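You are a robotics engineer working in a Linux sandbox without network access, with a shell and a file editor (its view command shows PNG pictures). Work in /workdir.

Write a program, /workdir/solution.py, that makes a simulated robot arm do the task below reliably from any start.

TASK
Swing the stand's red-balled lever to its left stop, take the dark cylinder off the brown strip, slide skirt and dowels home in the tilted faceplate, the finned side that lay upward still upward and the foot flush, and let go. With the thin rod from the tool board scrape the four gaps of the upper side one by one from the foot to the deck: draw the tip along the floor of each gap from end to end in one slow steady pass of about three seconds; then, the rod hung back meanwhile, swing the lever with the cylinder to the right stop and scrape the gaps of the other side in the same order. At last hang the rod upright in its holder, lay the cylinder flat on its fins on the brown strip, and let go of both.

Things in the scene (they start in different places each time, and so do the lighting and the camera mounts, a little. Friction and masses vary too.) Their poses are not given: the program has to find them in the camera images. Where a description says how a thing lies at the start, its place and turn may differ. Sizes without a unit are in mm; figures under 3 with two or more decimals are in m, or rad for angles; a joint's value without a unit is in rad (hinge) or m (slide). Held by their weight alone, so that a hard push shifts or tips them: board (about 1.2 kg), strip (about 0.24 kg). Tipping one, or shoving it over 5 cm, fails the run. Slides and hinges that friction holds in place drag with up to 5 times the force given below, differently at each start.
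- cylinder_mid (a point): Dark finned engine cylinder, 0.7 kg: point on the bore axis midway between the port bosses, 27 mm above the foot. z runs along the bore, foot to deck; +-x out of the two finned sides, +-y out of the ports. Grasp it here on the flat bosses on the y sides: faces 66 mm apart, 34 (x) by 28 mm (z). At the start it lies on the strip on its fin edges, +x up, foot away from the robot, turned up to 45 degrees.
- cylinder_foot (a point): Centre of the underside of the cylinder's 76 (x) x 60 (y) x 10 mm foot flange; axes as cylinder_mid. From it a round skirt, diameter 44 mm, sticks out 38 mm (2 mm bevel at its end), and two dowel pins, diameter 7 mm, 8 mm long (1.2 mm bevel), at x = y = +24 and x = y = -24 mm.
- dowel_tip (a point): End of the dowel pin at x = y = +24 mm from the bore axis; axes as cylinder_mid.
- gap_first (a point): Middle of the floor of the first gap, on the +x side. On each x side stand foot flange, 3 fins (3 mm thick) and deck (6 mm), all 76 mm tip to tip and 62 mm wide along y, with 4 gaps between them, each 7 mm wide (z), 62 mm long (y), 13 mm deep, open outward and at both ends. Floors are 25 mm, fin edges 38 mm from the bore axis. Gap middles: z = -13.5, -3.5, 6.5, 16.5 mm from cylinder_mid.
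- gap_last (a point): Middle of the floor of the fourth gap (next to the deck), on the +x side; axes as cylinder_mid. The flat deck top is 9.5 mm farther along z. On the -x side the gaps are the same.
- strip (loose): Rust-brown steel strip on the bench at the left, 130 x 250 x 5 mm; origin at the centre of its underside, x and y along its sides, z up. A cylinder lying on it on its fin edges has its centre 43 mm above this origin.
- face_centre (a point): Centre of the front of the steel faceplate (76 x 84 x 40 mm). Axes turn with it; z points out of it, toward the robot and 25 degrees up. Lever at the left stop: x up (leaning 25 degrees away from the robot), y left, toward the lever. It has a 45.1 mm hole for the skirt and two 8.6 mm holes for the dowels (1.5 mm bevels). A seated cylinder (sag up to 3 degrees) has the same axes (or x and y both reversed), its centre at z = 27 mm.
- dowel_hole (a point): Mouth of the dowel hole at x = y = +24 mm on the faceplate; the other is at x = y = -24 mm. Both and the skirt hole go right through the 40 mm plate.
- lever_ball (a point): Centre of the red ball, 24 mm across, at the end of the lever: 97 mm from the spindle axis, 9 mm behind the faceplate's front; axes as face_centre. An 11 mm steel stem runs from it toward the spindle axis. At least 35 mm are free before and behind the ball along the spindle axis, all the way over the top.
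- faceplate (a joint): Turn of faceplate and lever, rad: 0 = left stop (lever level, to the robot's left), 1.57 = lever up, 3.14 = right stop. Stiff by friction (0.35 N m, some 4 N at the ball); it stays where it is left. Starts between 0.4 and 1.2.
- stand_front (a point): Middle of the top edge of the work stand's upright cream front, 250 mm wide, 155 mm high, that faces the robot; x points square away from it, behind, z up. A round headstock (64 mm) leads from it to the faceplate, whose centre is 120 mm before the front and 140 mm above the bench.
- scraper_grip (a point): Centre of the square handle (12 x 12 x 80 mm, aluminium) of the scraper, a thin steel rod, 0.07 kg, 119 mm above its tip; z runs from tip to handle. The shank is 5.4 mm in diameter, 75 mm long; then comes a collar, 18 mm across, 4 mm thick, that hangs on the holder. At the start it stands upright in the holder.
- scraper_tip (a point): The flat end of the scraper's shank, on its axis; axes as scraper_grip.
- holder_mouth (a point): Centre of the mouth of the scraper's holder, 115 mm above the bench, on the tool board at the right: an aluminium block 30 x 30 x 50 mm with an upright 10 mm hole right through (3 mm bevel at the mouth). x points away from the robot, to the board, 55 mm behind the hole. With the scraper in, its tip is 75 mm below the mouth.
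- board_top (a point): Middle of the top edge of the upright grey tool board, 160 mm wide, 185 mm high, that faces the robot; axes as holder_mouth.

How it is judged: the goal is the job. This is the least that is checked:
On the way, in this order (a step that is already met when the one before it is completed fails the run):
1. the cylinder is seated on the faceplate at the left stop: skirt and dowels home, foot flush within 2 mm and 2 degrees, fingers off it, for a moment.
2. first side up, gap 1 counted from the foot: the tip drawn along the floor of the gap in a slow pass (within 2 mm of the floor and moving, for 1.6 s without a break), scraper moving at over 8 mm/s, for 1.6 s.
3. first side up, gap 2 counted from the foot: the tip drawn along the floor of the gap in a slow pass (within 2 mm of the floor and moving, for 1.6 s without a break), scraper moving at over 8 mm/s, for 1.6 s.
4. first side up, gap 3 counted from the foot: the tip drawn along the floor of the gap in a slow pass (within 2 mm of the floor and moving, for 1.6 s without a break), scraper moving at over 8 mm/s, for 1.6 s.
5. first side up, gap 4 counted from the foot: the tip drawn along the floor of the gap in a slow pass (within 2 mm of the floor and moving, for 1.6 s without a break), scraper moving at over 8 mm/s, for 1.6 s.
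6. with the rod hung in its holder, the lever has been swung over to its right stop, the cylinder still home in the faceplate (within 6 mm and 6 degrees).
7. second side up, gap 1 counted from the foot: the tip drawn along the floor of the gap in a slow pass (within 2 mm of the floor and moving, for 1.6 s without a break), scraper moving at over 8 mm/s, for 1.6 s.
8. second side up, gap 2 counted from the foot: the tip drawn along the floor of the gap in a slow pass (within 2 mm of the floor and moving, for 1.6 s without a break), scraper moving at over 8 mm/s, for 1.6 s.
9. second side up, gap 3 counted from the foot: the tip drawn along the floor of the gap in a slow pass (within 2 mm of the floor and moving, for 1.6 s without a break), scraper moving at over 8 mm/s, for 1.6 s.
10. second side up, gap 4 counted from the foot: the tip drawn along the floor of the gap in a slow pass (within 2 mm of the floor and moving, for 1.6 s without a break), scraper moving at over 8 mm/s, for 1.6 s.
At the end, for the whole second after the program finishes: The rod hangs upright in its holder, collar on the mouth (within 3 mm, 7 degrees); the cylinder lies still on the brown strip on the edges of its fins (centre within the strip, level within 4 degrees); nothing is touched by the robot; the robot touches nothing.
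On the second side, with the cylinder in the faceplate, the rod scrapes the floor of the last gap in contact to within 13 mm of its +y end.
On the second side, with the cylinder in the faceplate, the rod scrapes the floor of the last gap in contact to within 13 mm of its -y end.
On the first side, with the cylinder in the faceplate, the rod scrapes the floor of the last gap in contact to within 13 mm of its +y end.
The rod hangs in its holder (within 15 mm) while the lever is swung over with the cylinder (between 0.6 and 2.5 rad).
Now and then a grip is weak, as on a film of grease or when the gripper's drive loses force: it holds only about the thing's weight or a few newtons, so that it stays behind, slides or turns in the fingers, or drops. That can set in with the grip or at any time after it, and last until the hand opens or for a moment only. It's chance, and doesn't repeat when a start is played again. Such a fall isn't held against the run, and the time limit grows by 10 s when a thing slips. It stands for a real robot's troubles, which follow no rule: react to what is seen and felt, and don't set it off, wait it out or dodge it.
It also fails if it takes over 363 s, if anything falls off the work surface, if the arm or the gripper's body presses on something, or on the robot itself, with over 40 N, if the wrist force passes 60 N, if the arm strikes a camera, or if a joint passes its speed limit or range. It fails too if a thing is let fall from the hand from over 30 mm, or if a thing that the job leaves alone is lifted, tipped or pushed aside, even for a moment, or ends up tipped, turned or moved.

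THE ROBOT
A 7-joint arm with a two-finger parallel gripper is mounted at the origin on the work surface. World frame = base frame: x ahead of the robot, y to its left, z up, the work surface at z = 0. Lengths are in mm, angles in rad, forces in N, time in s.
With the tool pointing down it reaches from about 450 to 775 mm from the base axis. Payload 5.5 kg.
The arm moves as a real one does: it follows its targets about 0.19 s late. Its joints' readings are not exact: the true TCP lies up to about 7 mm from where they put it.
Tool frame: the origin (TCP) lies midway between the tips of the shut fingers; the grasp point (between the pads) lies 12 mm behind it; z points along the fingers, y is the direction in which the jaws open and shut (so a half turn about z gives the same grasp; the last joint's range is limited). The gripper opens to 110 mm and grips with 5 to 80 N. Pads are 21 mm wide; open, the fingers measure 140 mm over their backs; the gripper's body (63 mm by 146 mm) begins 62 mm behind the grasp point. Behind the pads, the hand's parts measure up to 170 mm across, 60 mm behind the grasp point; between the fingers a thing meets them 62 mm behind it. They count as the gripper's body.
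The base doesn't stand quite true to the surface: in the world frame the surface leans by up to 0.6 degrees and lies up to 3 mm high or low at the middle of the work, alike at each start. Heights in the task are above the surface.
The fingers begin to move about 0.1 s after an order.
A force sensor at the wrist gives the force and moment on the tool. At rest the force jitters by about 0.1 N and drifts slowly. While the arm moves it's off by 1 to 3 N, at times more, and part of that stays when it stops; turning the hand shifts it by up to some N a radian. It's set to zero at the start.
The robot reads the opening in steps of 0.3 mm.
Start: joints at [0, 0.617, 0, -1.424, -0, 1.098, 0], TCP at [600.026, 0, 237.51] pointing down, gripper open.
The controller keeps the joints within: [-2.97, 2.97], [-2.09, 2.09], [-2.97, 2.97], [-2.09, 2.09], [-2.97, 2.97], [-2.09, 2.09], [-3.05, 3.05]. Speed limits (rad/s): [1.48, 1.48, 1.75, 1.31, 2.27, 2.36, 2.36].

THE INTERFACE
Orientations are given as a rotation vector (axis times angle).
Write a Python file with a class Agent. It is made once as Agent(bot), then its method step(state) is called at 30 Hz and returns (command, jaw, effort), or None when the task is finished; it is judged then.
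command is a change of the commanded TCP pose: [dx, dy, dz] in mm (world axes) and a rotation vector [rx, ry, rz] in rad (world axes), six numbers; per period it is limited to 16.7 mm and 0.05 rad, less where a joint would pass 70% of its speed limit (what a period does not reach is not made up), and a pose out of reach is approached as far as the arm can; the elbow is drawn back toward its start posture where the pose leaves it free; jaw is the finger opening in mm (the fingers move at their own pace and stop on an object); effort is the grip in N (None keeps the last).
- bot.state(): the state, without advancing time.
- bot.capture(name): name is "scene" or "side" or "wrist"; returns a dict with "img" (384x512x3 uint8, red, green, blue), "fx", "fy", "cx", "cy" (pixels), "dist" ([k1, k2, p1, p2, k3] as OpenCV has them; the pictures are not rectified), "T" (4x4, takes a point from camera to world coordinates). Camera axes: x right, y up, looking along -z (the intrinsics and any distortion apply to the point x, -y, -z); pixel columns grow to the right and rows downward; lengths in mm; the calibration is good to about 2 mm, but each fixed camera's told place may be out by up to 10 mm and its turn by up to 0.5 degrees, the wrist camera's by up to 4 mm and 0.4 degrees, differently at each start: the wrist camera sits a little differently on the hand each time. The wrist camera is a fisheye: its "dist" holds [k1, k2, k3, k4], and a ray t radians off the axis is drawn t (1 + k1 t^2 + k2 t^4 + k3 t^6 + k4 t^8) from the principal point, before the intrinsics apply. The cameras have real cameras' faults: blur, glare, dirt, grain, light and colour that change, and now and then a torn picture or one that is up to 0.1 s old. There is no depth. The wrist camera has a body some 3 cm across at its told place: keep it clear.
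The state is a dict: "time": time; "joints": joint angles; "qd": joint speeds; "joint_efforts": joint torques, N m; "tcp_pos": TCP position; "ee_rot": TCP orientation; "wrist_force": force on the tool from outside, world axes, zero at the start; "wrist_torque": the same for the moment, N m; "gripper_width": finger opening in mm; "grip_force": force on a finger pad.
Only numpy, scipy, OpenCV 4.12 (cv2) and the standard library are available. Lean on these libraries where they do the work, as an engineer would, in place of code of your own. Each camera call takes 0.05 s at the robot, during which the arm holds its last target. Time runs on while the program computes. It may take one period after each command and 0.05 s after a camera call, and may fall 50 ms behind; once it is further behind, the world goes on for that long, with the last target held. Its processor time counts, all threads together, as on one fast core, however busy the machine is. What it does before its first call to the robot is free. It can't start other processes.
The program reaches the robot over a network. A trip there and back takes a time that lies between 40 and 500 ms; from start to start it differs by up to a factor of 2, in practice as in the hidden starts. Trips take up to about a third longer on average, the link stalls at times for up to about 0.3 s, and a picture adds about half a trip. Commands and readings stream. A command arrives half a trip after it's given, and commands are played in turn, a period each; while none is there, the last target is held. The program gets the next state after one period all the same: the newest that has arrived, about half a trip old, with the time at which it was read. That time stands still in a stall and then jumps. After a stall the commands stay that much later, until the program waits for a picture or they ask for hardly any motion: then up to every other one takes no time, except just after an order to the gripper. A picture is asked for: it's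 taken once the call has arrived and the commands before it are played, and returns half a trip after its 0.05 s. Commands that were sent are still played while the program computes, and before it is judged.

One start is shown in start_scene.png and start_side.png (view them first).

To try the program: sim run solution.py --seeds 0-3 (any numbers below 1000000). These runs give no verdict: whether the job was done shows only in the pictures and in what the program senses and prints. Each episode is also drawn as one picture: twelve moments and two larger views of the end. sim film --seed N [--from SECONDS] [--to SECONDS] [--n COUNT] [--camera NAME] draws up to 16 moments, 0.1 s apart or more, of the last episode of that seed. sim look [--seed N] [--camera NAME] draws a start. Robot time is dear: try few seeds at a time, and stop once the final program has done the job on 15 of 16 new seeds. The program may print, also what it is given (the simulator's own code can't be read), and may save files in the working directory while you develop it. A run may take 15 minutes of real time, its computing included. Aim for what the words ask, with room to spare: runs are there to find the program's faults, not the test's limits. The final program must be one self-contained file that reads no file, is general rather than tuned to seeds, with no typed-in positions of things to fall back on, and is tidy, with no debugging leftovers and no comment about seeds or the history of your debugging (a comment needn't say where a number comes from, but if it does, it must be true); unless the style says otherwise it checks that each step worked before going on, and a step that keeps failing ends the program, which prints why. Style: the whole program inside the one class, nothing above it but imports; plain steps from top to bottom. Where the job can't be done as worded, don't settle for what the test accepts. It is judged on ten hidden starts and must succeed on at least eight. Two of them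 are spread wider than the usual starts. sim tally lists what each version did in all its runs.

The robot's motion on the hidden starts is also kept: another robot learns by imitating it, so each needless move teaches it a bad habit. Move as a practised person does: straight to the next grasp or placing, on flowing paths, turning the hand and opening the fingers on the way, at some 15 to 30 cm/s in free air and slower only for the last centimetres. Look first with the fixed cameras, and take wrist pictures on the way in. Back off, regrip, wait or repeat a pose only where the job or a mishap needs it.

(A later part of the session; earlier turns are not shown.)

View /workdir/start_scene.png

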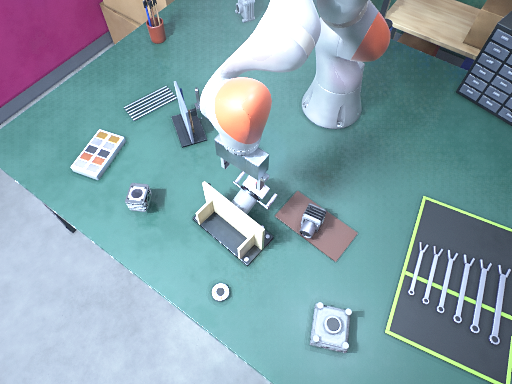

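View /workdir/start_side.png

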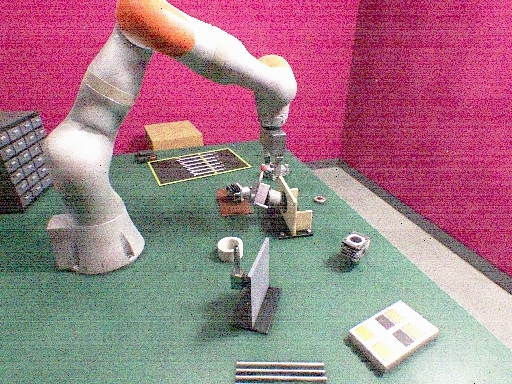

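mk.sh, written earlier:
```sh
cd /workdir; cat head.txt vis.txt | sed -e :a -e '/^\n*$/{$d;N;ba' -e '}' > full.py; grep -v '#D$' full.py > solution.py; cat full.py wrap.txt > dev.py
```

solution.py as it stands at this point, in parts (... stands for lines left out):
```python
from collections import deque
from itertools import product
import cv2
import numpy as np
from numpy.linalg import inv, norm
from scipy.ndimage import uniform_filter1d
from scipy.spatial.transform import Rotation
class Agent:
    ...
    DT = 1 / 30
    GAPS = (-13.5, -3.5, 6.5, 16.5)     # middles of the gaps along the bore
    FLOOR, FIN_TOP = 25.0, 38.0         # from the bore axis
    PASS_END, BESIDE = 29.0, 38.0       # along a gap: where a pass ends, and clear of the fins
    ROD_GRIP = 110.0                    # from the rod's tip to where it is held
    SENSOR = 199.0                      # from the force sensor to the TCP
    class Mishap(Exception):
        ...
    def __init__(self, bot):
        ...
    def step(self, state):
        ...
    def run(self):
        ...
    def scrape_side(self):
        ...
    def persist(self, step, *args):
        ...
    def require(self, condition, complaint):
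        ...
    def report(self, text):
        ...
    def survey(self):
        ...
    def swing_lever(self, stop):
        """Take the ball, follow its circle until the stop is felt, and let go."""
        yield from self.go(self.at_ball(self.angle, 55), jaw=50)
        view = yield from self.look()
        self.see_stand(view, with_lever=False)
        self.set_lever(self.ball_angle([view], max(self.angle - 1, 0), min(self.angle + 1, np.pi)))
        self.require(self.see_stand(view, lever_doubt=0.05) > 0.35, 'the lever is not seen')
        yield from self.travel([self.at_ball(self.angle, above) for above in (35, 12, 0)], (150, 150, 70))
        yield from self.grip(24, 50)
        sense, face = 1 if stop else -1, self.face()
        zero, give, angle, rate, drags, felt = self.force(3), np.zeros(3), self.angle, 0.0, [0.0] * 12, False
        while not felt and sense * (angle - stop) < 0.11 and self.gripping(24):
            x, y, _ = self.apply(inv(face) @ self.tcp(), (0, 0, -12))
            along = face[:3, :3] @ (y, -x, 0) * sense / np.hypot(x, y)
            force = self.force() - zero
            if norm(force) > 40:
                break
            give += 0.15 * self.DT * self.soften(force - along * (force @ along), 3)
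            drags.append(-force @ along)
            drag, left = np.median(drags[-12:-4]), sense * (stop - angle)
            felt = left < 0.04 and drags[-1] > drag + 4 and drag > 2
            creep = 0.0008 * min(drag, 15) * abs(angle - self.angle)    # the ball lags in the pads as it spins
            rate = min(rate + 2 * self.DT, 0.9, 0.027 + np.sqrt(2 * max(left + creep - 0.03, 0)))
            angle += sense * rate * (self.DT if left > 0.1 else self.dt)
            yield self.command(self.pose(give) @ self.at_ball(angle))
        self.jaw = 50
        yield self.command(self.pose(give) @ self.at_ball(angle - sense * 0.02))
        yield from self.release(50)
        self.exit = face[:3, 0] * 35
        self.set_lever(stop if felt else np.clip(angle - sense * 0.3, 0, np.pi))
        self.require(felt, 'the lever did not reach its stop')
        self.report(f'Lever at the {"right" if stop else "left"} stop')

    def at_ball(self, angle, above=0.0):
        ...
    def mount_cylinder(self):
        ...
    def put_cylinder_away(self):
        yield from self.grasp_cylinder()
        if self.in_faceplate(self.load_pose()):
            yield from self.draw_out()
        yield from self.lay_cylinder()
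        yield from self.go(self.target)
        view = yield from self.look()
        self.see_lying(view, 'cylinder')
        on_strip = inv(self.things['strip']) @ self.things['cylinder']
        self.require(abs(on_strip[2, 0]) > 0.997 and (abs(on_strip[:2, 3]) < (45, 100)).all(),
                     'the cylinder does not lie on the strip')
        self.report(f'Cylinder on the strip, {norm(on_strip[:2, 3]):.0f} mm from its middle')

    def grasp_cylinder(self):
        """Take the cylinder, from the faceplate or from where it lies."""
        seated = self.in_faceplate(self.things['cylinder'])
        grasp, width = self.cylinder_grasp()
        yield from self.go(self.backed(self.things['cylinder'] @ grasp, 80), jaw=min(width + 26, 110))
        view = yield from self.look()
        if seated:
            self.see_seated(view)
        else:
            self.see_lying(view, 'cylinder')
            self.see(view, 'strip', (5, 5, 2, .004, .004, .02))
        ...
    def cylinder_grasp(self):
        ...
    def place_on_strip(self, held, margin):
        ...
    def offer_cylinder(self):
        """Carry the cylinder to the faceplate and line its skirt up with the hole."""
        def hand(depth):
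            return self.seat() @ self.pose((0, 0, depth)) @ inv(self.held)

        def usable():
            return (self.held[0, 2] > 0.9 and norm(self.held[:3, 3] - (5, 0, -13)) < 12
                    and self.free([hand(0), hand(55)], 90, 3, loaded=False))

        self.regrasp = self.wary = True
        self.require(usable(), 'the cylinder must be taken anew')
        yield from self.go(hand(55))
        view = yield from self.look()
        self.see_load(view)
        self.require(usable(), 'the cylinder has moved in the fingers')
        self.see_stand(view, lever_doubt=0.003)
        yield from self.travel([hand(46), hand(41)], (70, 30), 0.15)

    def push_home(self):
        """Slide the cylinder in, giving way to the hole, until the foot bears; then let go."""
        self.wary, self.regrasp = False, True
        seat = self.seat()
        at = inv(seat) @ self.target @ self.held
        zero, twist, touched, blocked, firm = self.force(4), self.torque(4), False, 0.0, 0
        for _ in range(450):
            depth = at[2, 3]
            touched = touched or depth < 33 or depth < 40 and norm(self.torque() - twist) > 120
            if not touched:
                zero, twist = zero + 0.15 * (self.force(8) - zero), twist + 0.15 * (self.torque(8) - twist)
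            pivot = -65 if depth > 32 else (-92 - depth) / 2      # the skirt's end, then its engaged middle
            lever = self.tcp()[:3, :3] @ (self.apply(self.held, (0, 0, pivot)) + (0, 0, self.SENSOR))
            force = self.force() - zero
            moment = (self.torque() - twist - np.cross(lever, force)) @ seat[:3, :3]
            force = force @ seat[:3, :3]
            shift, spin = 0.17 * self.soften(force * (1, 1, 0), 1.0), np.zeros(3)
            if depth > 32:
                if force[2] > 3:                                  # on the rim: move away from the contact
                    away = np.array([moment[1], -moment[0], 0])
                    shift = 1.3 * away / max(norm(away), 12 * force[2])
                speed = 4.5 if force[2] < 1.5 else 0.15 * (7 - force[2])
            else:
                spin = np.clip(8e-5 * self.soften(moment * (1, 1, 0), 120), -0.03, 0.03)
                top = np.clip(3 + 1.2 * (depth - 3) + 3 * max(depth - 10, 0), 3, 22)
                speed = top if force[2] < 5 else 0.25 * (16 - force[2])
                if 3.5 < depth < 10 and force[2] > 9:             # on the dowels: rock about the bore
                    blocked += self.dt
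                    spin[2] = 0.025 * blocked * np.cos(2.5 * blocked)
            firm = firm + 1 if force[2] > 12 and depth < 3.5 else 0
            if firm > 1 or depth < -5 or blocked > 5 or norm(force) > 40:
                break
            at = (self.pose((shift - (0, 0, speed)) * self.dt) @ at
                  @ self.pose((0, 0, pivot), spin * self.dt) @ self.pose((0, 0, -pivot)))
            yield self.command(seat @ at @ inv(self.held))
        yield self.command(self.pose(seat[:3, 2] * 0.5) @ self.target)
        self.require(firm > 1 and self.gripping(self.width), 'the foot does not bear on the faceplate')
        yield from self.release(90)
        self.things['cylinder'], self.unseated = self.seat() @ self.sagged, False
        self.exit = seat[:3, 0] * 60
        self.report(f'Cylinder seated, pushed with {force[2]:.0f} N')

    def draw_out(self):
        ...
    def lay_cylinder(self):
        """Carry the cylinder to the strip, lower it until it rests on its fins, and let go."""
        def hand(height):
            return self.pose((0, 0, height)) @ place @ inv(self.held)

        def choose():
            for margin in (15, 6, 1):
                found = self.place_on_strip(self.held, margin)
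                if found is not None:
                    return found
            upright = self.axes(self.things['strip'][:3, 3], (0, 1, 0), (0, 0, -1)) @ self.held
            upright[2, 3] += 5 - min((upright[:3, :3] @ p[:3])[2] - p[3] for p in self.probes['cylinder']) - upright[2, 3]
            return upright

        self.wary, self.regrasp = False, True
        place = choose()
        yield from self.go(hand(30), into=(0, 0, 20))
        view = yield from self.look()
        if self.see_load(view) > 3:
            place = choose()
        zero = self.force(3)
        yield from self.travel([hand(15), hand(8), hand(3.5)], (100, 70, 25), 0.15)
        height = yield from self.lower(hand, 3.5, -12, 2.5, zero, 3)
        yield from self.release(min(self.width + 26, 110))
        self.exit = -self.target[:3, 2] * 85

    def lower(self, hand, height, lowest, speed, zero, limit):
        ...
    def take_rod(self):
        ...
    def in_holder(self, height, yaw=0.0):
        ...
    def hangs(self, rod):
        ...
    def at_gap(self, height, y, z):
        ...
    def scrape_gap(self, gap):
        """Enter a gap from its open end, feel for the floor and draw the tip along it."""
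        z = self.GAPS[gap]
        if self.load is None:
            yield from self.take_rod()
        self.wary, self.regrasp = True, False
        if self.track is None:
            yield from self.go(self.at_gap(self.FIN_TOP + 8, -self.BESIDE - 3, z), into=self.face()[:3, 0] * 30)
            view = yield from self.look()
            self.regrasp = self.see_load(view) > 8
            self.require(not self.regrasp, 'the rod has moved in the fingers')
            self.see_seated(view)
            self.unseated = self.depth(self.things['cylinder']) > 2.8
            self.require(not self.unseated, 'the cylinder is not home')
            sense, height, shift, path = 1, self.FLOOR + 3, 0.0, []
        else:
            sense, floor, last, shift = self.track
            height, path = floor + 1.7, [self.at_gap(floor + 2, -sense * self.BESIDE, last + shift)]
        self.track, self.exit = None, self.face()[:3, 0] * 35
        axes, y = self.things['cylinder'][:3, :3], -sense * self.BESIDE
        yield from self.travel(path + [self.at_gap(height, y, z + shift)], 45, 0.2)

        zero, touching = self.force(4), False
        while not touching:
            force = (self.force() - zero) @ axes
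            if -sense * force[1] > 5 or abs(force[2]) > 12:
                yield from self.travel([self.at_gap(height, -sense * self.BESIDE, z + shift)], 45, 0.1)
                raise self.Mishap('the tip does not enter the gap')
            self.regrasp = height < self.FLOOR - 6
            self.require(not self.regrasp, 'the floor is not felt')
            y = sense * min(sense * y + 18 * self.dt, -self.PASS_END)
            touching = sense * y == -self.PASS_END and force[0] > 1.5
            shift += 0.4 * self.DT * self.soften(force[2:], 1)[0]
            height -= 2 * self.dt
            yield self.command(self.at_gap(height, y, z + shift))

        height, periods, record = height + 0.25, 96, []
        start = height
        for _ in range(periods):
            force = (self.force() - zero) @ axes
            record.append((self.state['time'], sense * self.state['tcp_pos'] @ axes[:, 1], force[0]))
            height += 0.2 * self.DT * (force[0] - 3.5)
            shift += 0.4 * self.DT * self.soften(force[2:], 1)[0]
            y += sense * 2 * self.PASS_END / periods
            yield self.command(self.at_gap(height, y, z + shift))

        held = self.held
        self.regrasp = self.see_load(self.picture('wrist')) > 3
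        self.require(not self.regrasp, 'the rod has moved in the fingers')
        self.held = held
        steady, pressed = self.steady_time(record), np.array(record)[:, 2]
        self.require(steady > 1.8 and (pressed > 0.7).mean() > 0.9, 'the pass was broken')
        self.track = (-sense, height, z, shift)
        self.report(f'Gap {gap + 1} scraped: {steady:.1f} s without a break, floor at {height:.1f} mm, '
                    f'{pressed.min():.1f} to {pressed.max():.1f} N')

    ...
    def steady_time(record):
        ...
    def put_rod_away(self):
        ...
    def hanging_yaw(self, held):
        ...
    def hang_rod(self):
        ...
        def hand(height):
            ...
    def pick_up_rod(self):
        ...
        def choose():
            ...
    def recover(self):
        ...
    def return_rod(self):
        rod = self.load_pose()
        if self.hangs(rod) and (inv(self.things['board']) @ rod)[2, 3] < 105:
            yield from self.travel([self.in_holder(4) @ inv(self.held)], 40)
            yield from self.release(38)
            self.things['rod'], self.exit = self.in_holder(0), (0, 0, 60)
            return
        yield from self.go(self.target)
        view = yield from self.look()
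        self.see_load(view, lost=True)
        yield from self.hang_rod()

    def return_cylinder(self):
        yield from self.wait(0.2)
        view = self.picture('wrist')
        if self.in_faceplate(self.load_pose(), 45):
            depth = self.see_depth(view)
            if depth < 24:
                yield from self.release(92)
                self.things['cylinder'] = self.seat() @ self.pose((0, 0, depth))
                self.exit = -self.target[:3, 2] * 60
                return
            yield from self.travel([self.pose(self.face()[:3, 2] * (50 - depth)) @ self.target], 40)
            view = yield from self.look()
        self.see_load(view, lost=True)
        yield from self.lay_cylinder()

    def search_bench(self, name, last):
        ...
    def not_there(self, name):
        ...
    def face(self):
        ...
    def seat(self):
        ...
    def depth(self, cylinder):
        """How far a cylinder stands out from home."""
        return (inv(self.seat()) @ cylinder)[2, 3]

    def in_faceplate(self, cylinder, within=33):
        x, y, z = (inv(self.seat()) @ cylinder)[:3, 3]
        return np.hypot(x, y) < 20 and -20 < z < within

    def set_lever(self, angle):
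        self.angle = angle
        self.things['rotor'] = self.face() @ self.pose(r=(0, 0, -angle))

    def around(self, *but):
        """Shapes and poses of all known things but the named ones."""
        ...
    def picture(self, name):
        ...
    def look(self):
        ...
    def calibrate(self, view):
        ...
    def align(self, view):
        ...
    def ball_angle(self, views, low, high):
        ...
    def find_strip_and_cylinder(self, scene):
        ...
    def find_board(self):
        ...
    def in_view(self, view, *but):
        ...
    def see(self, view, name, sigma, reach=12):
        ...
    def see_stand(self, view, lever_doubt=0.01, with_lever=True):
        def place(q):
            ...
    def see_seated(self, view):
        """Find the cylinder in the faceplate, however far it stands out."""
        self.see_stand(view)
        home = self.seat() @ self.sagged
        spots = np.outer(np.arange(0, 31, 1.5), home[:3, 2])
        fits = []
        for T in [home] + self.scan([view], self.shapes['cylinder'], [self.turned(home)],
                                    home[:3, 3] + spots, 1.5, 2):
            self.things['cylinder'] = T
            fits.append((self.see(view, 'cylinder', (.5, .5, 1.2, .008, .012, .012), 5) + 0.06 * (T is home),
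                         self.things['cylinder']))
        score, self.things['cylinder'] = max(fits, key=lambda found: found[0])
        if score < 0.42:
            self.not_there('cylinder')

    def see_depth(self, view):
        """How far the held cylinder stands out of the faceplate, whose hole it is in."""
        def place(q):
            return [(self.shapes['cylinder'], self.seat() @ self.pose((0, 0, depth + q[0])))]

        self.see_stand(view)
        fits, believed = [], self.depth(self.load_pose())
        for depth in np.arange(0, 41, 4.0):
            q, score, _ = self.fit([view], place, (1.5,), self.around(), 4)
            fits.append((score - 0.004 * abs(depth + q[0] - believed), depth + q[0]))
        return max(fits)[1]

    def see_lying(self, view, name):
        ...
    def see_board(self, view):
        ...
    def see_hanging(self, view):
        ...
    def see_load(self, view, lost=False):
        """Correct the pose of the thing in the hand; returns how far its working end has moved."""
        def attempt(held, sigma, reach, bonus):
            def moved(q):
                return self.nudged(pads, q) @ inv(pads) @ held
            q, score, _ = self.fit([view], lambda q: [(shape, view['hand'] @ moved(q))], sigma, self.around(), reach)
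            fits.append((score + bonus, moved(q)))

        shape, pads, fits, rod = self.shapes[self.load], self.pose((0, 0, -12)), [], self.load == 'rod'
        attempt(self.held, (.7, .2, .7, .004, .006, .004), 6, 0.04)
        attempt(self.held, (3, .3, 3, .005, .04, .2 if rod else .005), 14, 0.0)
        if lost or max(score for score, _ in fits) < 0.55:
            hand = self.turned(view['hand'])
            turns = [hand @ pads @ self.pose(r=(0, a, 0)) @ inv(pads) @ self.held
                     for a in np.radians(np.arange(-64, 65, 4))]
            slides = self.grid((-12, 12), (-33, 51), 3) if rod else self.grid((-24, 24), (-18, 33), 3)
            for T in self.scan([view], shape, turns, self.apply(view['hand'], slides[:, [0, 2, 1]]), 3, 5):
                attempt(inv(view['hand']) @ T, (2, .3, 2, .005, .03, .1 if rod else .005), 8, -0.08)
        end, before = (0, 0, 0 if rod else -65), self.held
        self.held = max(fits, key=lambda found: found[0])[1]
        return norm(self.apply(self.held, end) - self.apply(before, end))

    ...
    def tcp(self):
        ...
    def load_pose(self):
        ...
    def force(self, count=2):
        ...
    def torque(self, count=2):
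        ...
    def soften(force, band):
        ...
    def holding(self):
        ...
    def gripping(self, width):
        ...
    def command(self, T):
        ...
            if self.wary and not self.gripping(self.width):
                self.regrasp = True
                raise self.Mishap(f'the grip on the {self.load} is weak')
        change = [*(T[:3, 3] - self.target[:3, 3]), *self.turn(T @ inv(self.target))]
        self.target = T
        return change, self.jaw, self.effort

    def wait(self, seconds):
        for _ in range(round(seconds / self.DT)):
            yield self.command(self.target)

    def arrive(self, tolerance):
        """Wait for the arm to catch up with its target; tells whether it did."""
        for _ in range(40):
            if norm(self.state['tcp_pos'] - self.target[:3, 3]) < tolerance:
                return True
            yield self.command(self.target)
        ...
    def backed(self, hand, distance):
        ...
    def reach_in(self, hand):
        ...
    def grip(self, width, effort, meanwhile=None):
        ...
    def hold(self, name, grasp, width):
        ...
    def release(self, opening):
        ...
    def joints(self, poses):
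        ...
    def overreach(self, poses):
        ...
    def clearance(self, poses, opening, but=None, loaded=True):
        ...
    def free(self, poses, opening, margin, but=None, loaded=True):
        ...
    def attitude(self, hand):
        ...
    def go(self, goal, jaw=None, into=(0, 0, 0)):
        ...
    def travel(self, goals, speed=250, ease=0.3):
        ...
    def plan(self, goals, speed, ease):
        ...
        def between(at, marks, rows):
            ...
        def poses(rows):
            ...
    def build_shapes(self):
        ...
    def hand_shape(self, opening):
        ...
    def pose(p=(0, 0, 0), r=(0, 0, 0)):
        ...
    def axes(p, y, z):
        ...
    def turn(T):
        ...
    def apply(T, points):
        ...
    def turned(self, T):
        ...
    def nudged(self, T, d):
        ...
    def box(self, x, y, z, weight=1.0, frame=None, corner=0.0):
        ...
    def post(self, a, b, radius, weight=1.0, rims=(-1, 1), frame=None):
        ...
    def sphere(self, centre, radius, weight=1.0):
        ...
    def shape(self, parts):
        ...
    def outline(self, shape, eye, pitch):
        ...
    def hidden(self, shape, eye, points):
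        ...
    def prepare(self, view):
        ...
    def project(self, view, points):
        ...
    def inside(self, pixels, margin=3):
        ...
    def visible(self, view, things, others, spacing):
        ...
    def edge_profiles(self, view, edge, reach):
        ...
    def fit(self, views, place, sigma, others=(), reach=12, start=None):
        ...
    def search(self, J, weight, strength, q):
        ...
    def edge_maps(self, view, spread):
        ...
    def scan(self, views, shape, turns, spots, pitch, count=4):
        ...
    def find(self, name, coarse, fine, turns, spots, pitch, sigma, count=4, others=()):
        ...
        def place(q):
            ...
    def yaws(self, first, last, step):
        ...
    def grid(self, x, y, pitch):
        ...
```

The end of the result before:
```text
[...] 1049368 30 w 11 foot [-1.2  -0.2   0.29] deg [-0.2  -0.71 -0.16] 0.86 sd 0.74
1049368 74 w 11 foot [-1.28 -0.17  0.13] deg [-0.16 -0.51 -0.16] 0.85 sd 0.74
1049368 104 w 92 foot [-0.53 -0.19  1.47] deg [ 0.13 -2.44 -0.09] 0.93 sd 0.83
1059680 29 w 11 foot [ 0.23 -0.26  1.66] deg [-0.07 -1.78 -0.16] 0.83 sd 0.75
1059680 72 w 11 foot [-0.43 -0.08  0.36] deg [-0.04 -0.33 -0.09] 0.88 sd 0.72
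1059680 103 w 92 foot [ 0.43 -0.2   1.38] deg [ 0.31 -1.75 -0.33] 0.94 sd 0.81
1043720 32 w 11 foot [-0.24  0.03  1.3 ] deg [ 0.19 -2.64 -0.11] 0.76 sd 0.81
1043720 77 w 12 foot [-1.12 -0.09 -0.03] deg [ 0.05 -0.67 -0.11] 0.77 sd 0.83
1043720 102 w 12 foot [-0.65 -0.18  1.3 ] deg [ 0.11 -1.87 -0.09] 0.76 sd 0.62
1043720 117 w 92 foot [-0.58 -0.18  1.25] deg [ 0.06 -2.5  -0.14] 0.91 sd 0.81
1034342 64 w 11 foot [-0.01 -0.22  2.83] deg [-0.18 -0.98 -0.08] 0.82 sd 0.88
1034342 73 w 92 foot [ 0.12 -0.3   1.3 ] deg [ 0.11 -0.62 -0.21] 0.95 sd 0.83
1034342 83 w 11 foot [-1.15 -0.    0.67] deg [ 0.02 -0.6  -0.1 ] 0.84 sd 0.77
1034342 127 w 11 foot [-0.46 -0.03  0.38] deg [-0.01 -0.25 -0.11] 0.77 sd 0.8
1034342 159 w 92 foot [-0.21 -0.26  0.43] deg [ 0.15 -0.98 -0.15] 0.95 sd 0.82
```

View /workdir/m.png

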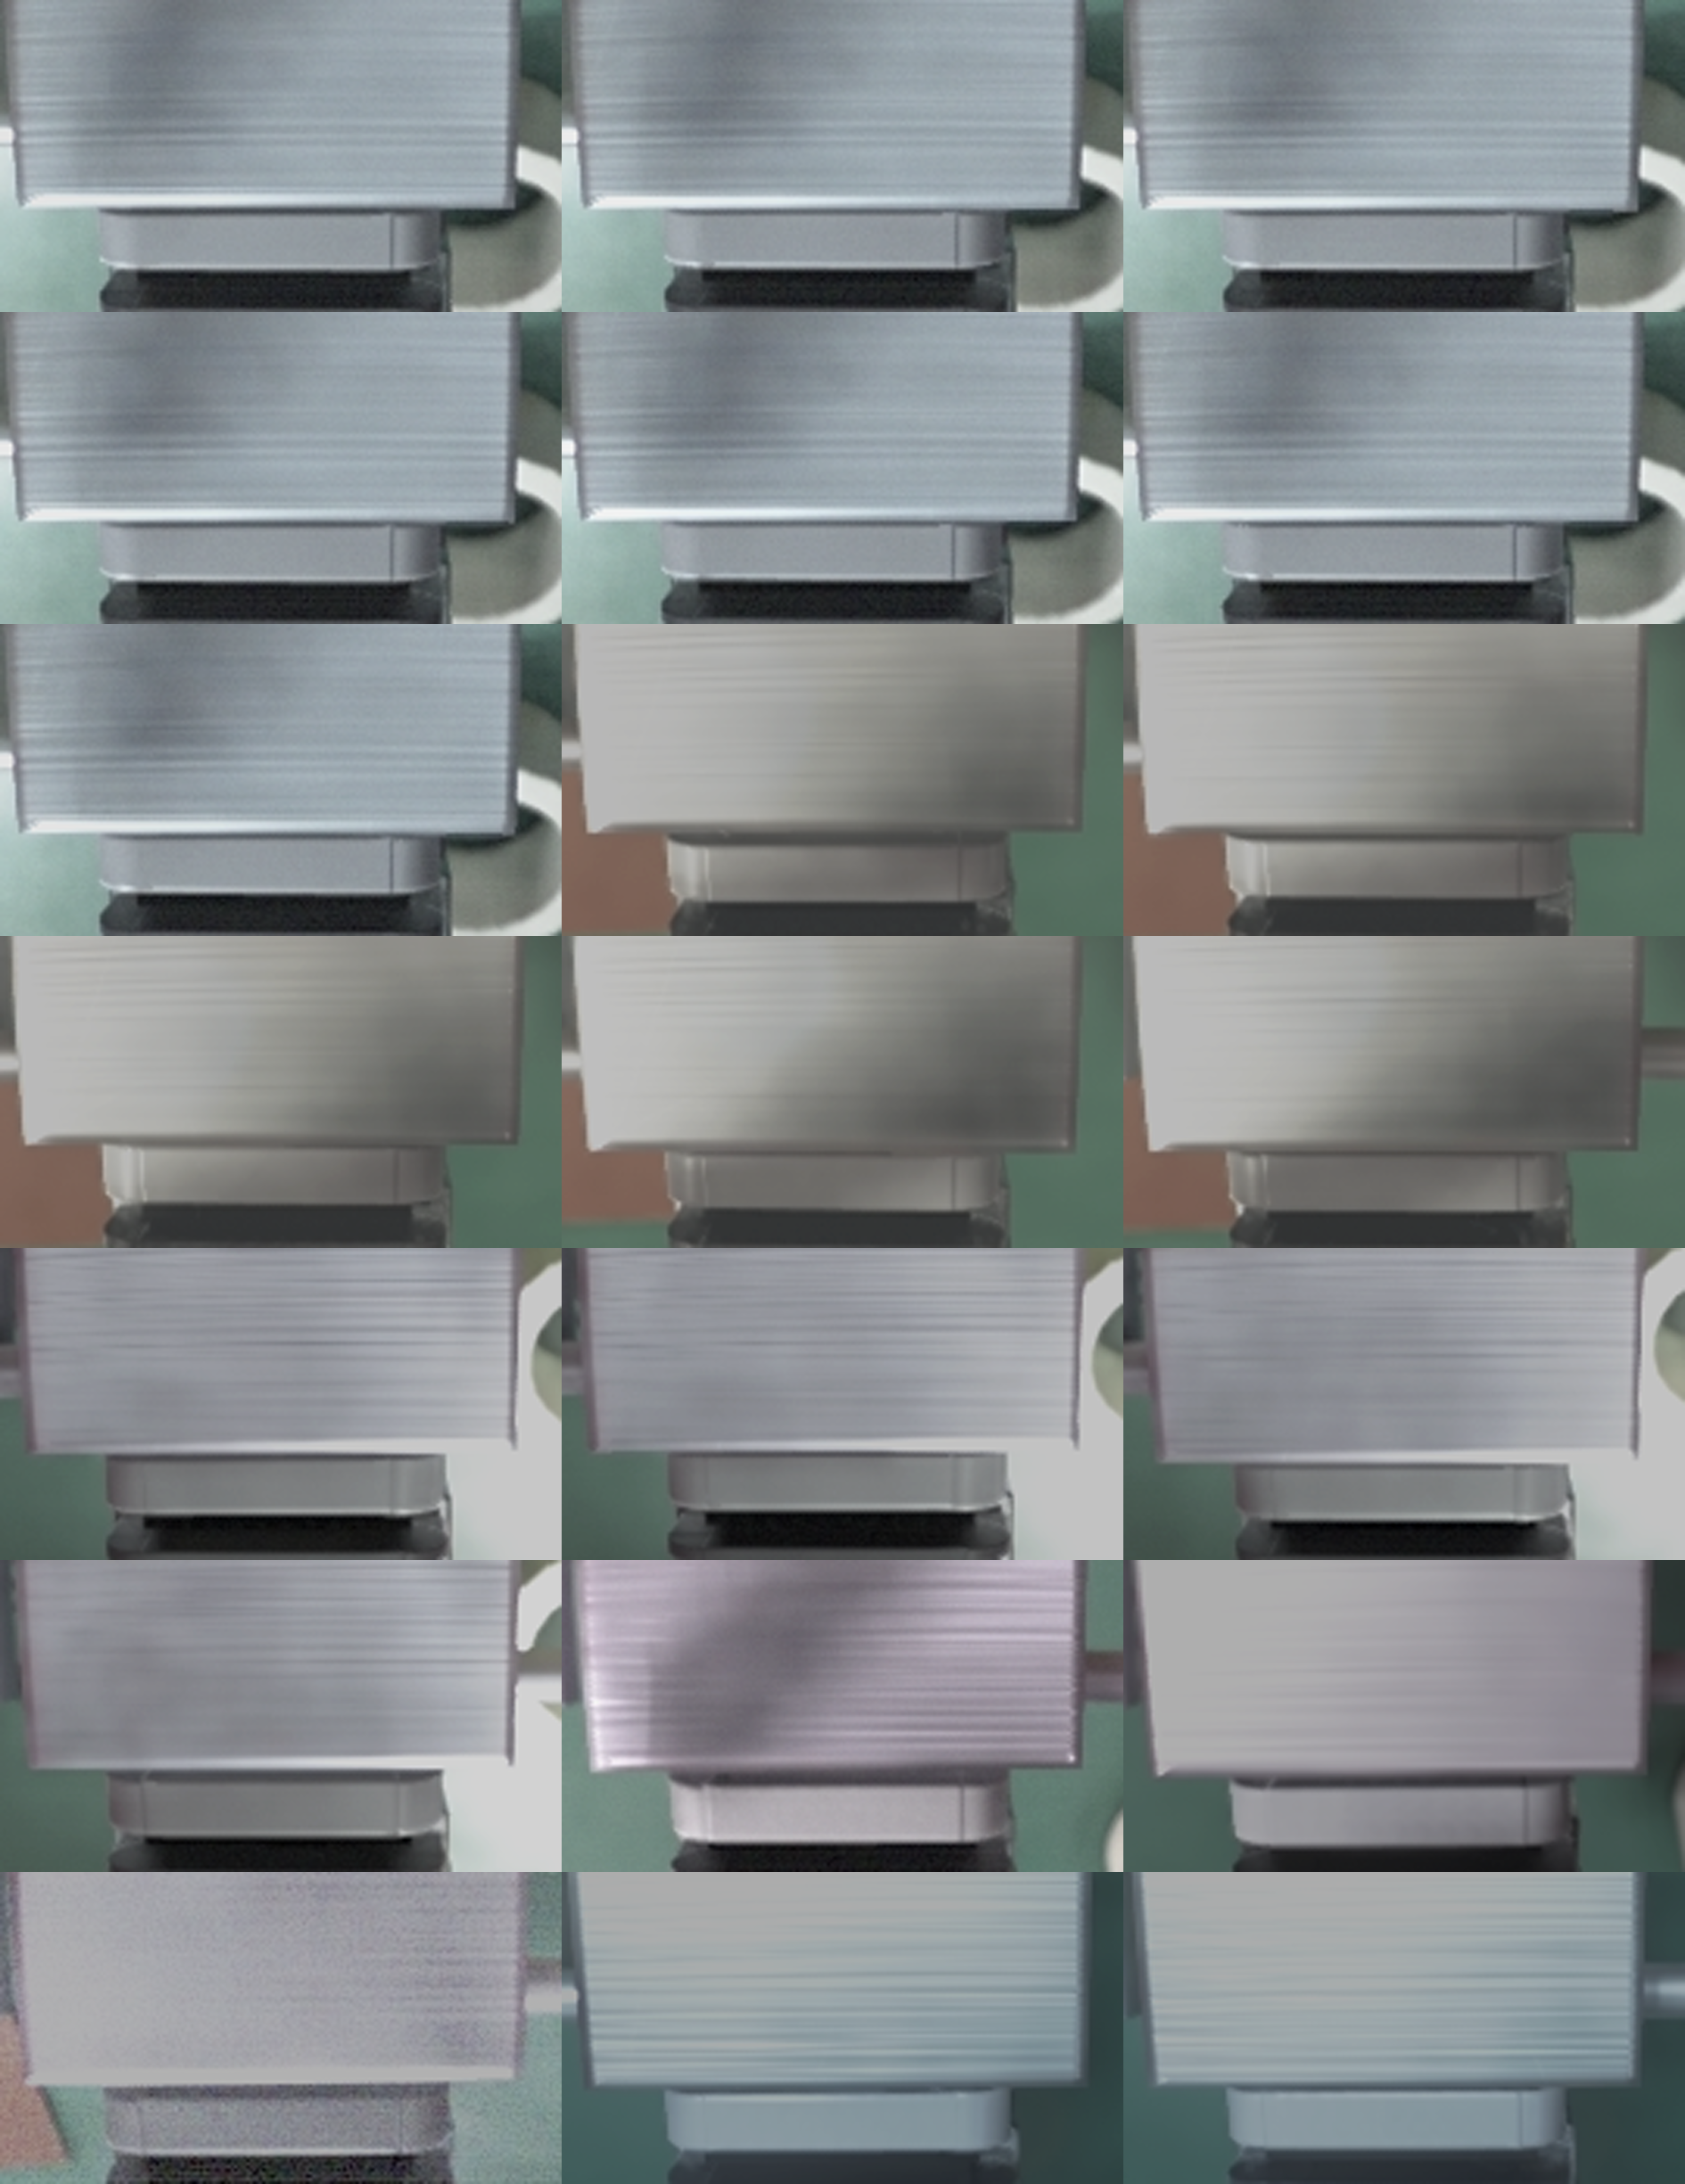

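```bash
cd /workdir && cat > edl.py <<'EOF'
class Ed:
    def __init__(s,f): s.f=f; s.s=open(f).read()
    def __call__(s,a,b,n=1):
        assert s.s.count(a)==n,(s.s.count(a),a)
        s.s=s.s.replace(a,b); open(s.f,'w').write(s.s)
EOF
cat > ed2.py <<'EOF'
from edl import Ed
rep=Ed('head.txt')
rep("""        self.see_stand(view, lever_doubt=0.003)
        yield from self.travel([hand(46)""","""        yield from self.travel([hand(46)""")
rep("""        self.see_load(view)
        self.require(usable(), 'the cylinder has moved""","""        self.see_load(view, lost=True)
        self.require(usable(), 'the cylinder has moved""")
rep("""        self.see_stand(view)
        fits, believed""","""        fits, believed""")
rep("""            shift, spin = 0.17 * self.soften(force * (1, 1, 0), 1.0), np.zeros(3)
""","""            rest = (5.5 if depth < 31 else 0, 0, 0)               # the hole takes the weight, so nothing drops later
            shift, spin = 0.17 * self.soften(force * (1, 1, 0) - rest, 1.0), np.zeros(3)
""")
rep("shift = 1.3 * away","shift = 1.8 * away")
rep("if firm > 1 or depth < -5 or blocked > 5 or norm(force) > 40:","if firm > 1 or depth < -5 or blocked > 5 or norm(at[:2, 3]) > 10 or norm(force) > 40:")
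rep("self.things['cylinder']) > 2.8","self.things['cylinder']) > 3.5")
rep("""        yield from self.wait(0.2)
        view = self.picture('wrist')
        if self.in_faceplate(self.load_pose(), 45):
            depth = self.see_depth(view)
            if depth < 24:
                yield from self.release(92)
                self.things['cylinder'] = self.seat() @ self.pose((0, 0, depth))
                self.exit = -self.target[:3, 2] * 60
                return
            yield from self.travel([self.pose(self.face()[:3, 2] * (50 - depth)) @ self.target], 40)
            view = yield from self.look()
        self.see_load(view, lost=True)
        yield from self.lay_cylinder()
""","""        view = yield from self.look()
        if self.in_faceplate(self.load_pose(), 45):
            depth = self.depth(self.load_pose())
            if depth < -2:
                depth = self.see_depth(view)
            if depth < 25:
                yield from self.release(92)
                self.things['cylinder'] = self.seat() @ self.pose((0, 0, depth))
                self.exit = -self.target[:3, 2] * 60
                return
            yield from self.travel([self.pose(self.face()[:3, 2] * (50 - depth)) @ self.target], 40)
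            view = yield from self.look()
        self.see_load(view, lost=True)
        if self.on_strip(self.load_pose()):
            yield from self.release(92)
            self.exit = -self.target[:3, 2] * 50
        else:
            yield from self.lay_cylinder()
""")
rep("""        on_strip = inv(self.things['strip']) @ self.things['cylinder']
        self.require(abs(on_strip[2, 0]) > 0.997 and (abs(on_strip[:2, 3]) < (45, 100)).all(),
                     'the cylinder does not lie on the strip')
        self.report(f'Cylinder on the strip, {norm(on_strip[:2, 3]):.0f} mm from its middle')
""","""        self.require(self.on_strip(self.things['cylinder']), 'the cylinder does not lie on the strip')
        self.report('Cylinder on the strip')
""")
rep("""    def set_lever(self""","""    def on_strip(self, cylinder):
        T = inv(self.things['strip']) @ cylinder
        return abs(T[2, 0]) > 0.998 and (abs(T[:3, 3] - (0, 0, 43)) < (45, 100, 5)).all()

    def set_lever(self""")
rep("if lost or max(score for score, _ in fits) < 0.55:","if lost or fits[0][0] < max(0.55, fits[1][0]):")
rep("""    def wait(self, seconds):
        for _ in range(round(seconds / self.DT)):
            yield self.command(self.target)

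""","")
EOF
python3 ed2.py && grep -n "self.wait" head.txt; sh mk.sh && sim run dev.py --seeds 8-11 > o1.txt 2>&1; cat > gr.sh <<'EOF'
grep -vE "^ *[0-9.]+ (go|see |hanging|pass|  arcs|strip|stand|gripped|hung)|printed|drawn" ${1:-o1.txt} | awk '/Gap [1-4] scraped/{g=g" | "$6"s "$13" "$15"-"$17; next} {if(g!=""){print "      gaps"g; g=""} print}' | cut -c1-200
EOF
sh gr.sh
```

```text
seed 8: ran (127.17 s, 1.82 s of it while the program computed)
  peaks (forces smoothed over 0.04 s; joint_speed as a share of its limit): {'wrist_N': 28.38, 'joint_speed': 0.53}
    tag 1076772
       8.1 swung -0.017 [0.19  0.418 0.291] 11.705 16.558 22.62
      8.4 s  Lever at the left stop
      10.4 lying [-4.884 -0.225  1.393] 0.85
      12.1 board [ 469.869 -248.727    0.029] 0.671 [-143.542 -288.854   -1.938]
     13.0 s  Mishap in mount_cylinder: the grip on the cylinder is weak
      17.7 laid -0.667 [-0.404 -1.455  6.903]
      19.2 lying [ 0.512 -0.574 -0.037] 0.838
      29.4 seated [-0.996 -0.25  -1.375] [0.002 0.    0.   ] [12.31  -1.475 14.497] 0.0
     29.7 s  Cylinder seated, pushed with 14 N
      37.1 seated depth 0.448 0.83
      gaps | 2.8s 24.2 1.9-6.6 | 2.9s 23.4 1.4-5.0 | 2.9s 23.3 1.9-5.5 | 2.9s 22.6 2.2-5.2
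     65.1 s  Rod hung in its holder
      75.5 swung 3.199 [ 0.148 -1.84   0.864] 12.512 16.206 22.62
     75.8 s  Lever at the right stop
     79.7 s  Mishap in scrape_gap: the grip on the rod is weak
      86.2 seated depth 0.116 0.871
      gaps | 2.9s 23.6 2.1-6.0 | 2.9s 23.1 1.7-5.5 | 2.9s 22.8 1.8-5.0 | 2.9s 22.1 2.1-5.3
    114.1 s  Rod hung in its holder
     116.7 seated depth 1.649 0.976
     124.2 laid -0.75 [-1.395 -0.995  8.594]
     125.8 lying [-0.107 -0.493 -0.204] 0.84
    125.8 s  Cylinder on the strip
    125.8 s  Done
seed 9: ran (115.6 s, 1.59 s of it while the program computed)
  peaks (forces smoothed over 0.04 s; joint_speed as a share of its limit): {'wrist_N': 27.47, 'joint_speed': 0.58}
    tag 1046244
       5.8 swung -0.084 [0. 0. 0.] 0.0 0.0 0.348
      6.0 s  Mishap in swing_lever: the lever did not reach its stop
      13.3 swung -0.016 [-0.218  0.385  0.448] 10.927 16.439 22.62
     13.6 s  Lever at the left stop
      15.7 lying [-6.537 -1.095  2.278] 0.834
      17.4 board [ 475.828 -180.128   -1.288] 0.701 [-155.898 -199.443   -1.539]
      26.4 seated [-1.55   0.275  0.182] [ 0.002  0.002 -0.   ] [12.342  0.413 14.249] 0.0
     26.6 s  Cylinder seated, pushed with 14 N
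      33.1 seated depth 0.35 0.882
      gaps | 2.9s 24.8 2.0-5.8 | 2.9s 24.3 1.6-4.6 | 2.9s 24.2 2.1-4.6 | 2.9s 23.5 2.0-4.7
     60.0 s  Rod hung in its holder
      69.9 swung 3.198 [-0.638 -1.786  1.751] 11.944 15.054 22.62
     70.1 s  Lever at the right stop
      75.8 seated depth 0.124 0.862
      gaps | 2.9s 25.3 2.6-5.4 | 2.9s 24.6 1.6-3.9 | 2.9s 24.6 2.2-5.0 | 2.9s 23.9 1.8-4.5
    102.7 s  Rod hung in its holder
     105.4 seated depth 2.008 0.997
     112.7 laid 0.917 [-1.17  -0.94   5.523]
     114.2 lying [ 0.175 -0.152 -0.833] 0.837
    114.2 s  Cylinder on the strip
    114.2 s  Done
seed 10: ran (113.02 s, 1.32 s of it while the program computed)
  peaks (forces smoothed over 0.04 s; joint_speed as a share of its limit): {'wrist_N': 26.65, 'joint_speed': 0.56}
    tag 1044232
       7.7 swung -0.023 [-0.065  0.458  0.289] 11.828 17.089 22.62
      8.0 s  Lever at the left stop
      10.6 lying [-2.365 -3.12   1.125] 0.897
      12.2 board [ 526.363 -245.823   -0.868] 0.703 [-129.938 -321.864    0.425]
      20.5 seated [-0.114 -0.113  0.147] [ 0.003  0.006 -0.   ] [12.451 -0.765 14.415] 0.0
     20.8 s  Cylinder seated, pushed with 14 N
      27.8 seated depth 0.345 0.873
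      gaps | 2.9s 23.9 1.7-5.3 | 2.9s 23.6 1.6-4.4 | 2.9s 23.4 2.1-4.4 | 2.9s 22.9 2.2-4.8
     55.6 s  Rod hung in its holder
      66.1 swung 3.201 [-0.725 -1.753  2.4  ] 12.743 17.218 22.62
     66.3 s  Lever at the right stop
      72.9 seated depth 0.078 0.914
      gaps | 2.9s 23.2 2.2-5.4 | 2.9s 22.7 1.3-4.8 | 2.9s 22.6 2.0-4.9 | 2.9s 22.1 2.0-4.3
    101.2 s  Rod hung in its holder
     103.8 seated depth 1.432 0.957
     110.0 laid 1.333 [-1.23  -1.998  9.73 ]
     111.6 lying [ 0.057 -0.066 -0.947] 0.856
    111.6 s  Cylinder on the strip
    111.6 s  Done
seed 11: ran (123.23 s, 1.34 s of it while the program computed)
  peaks (forces smoothed over 0.04 s; joint_speed as a share of its limit): {'wrist_N': 35.3, 'joint_speed': 0.54}
    tag 1035138
      11.0 swung -0.11 [0.845 4.3   0.336] 12.155 12.153 22.62
     11.3 s  Mishap in swing_lever: the lever did not reach its stop
      15.8 swung -0.015 [0. 0. 0.] 0.426 10.897 22.62
     16.1 s  Lever at the left stop
      18.9 lying [-1.624  3.753  0.949] 0.817
      20.6 board [ 455.806 -330.861   -0.903] 0.762 [-168.696 -336.622    0.025]
      29.2 seated [ 0.238 -0.159 -0.67 ] [ 0.002  0.008 -0.   ] [13.578 -0.858 13.885] 0.0
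     29.5 s  Cylinder seated, pushed with 14 N
      37.0 seated depth 0.454 0.878
      gaps | 2.8s 25.6 1.9-5.4 | 2.8s 25.1 2.0-4.6 | 2.9s 24.8 2.2-4.9 | 2.9s 24.3 1.9-4.9
     64.9 s  Rod hung in its holder
      75.5 swung 3.202 [-0.645 -1.913  2.553] 13.207 17.665 22.62
     75.8 s  Lever at the right stop
      82.8 seated depth 0.285 0.86
      gaps | 2.9s 25.4 2.0-5.6 | 2.8s 25.0 1.6-5.2 | 2.9s 24.6 2.1-5.4 | 2.8s 24.3 2.1-5.2
    110.5 s  Rod hung in its holder
     113.2 seated depth 1.625 0.937
     120.1 laid 0.833 [ 0.004 -1.027  5.691]
     121.8 lying [-0.074 -0.413 -1.366] 0.845
    121.8 s  Cylinder on the strip
    121.8 s  Done
4 run
```

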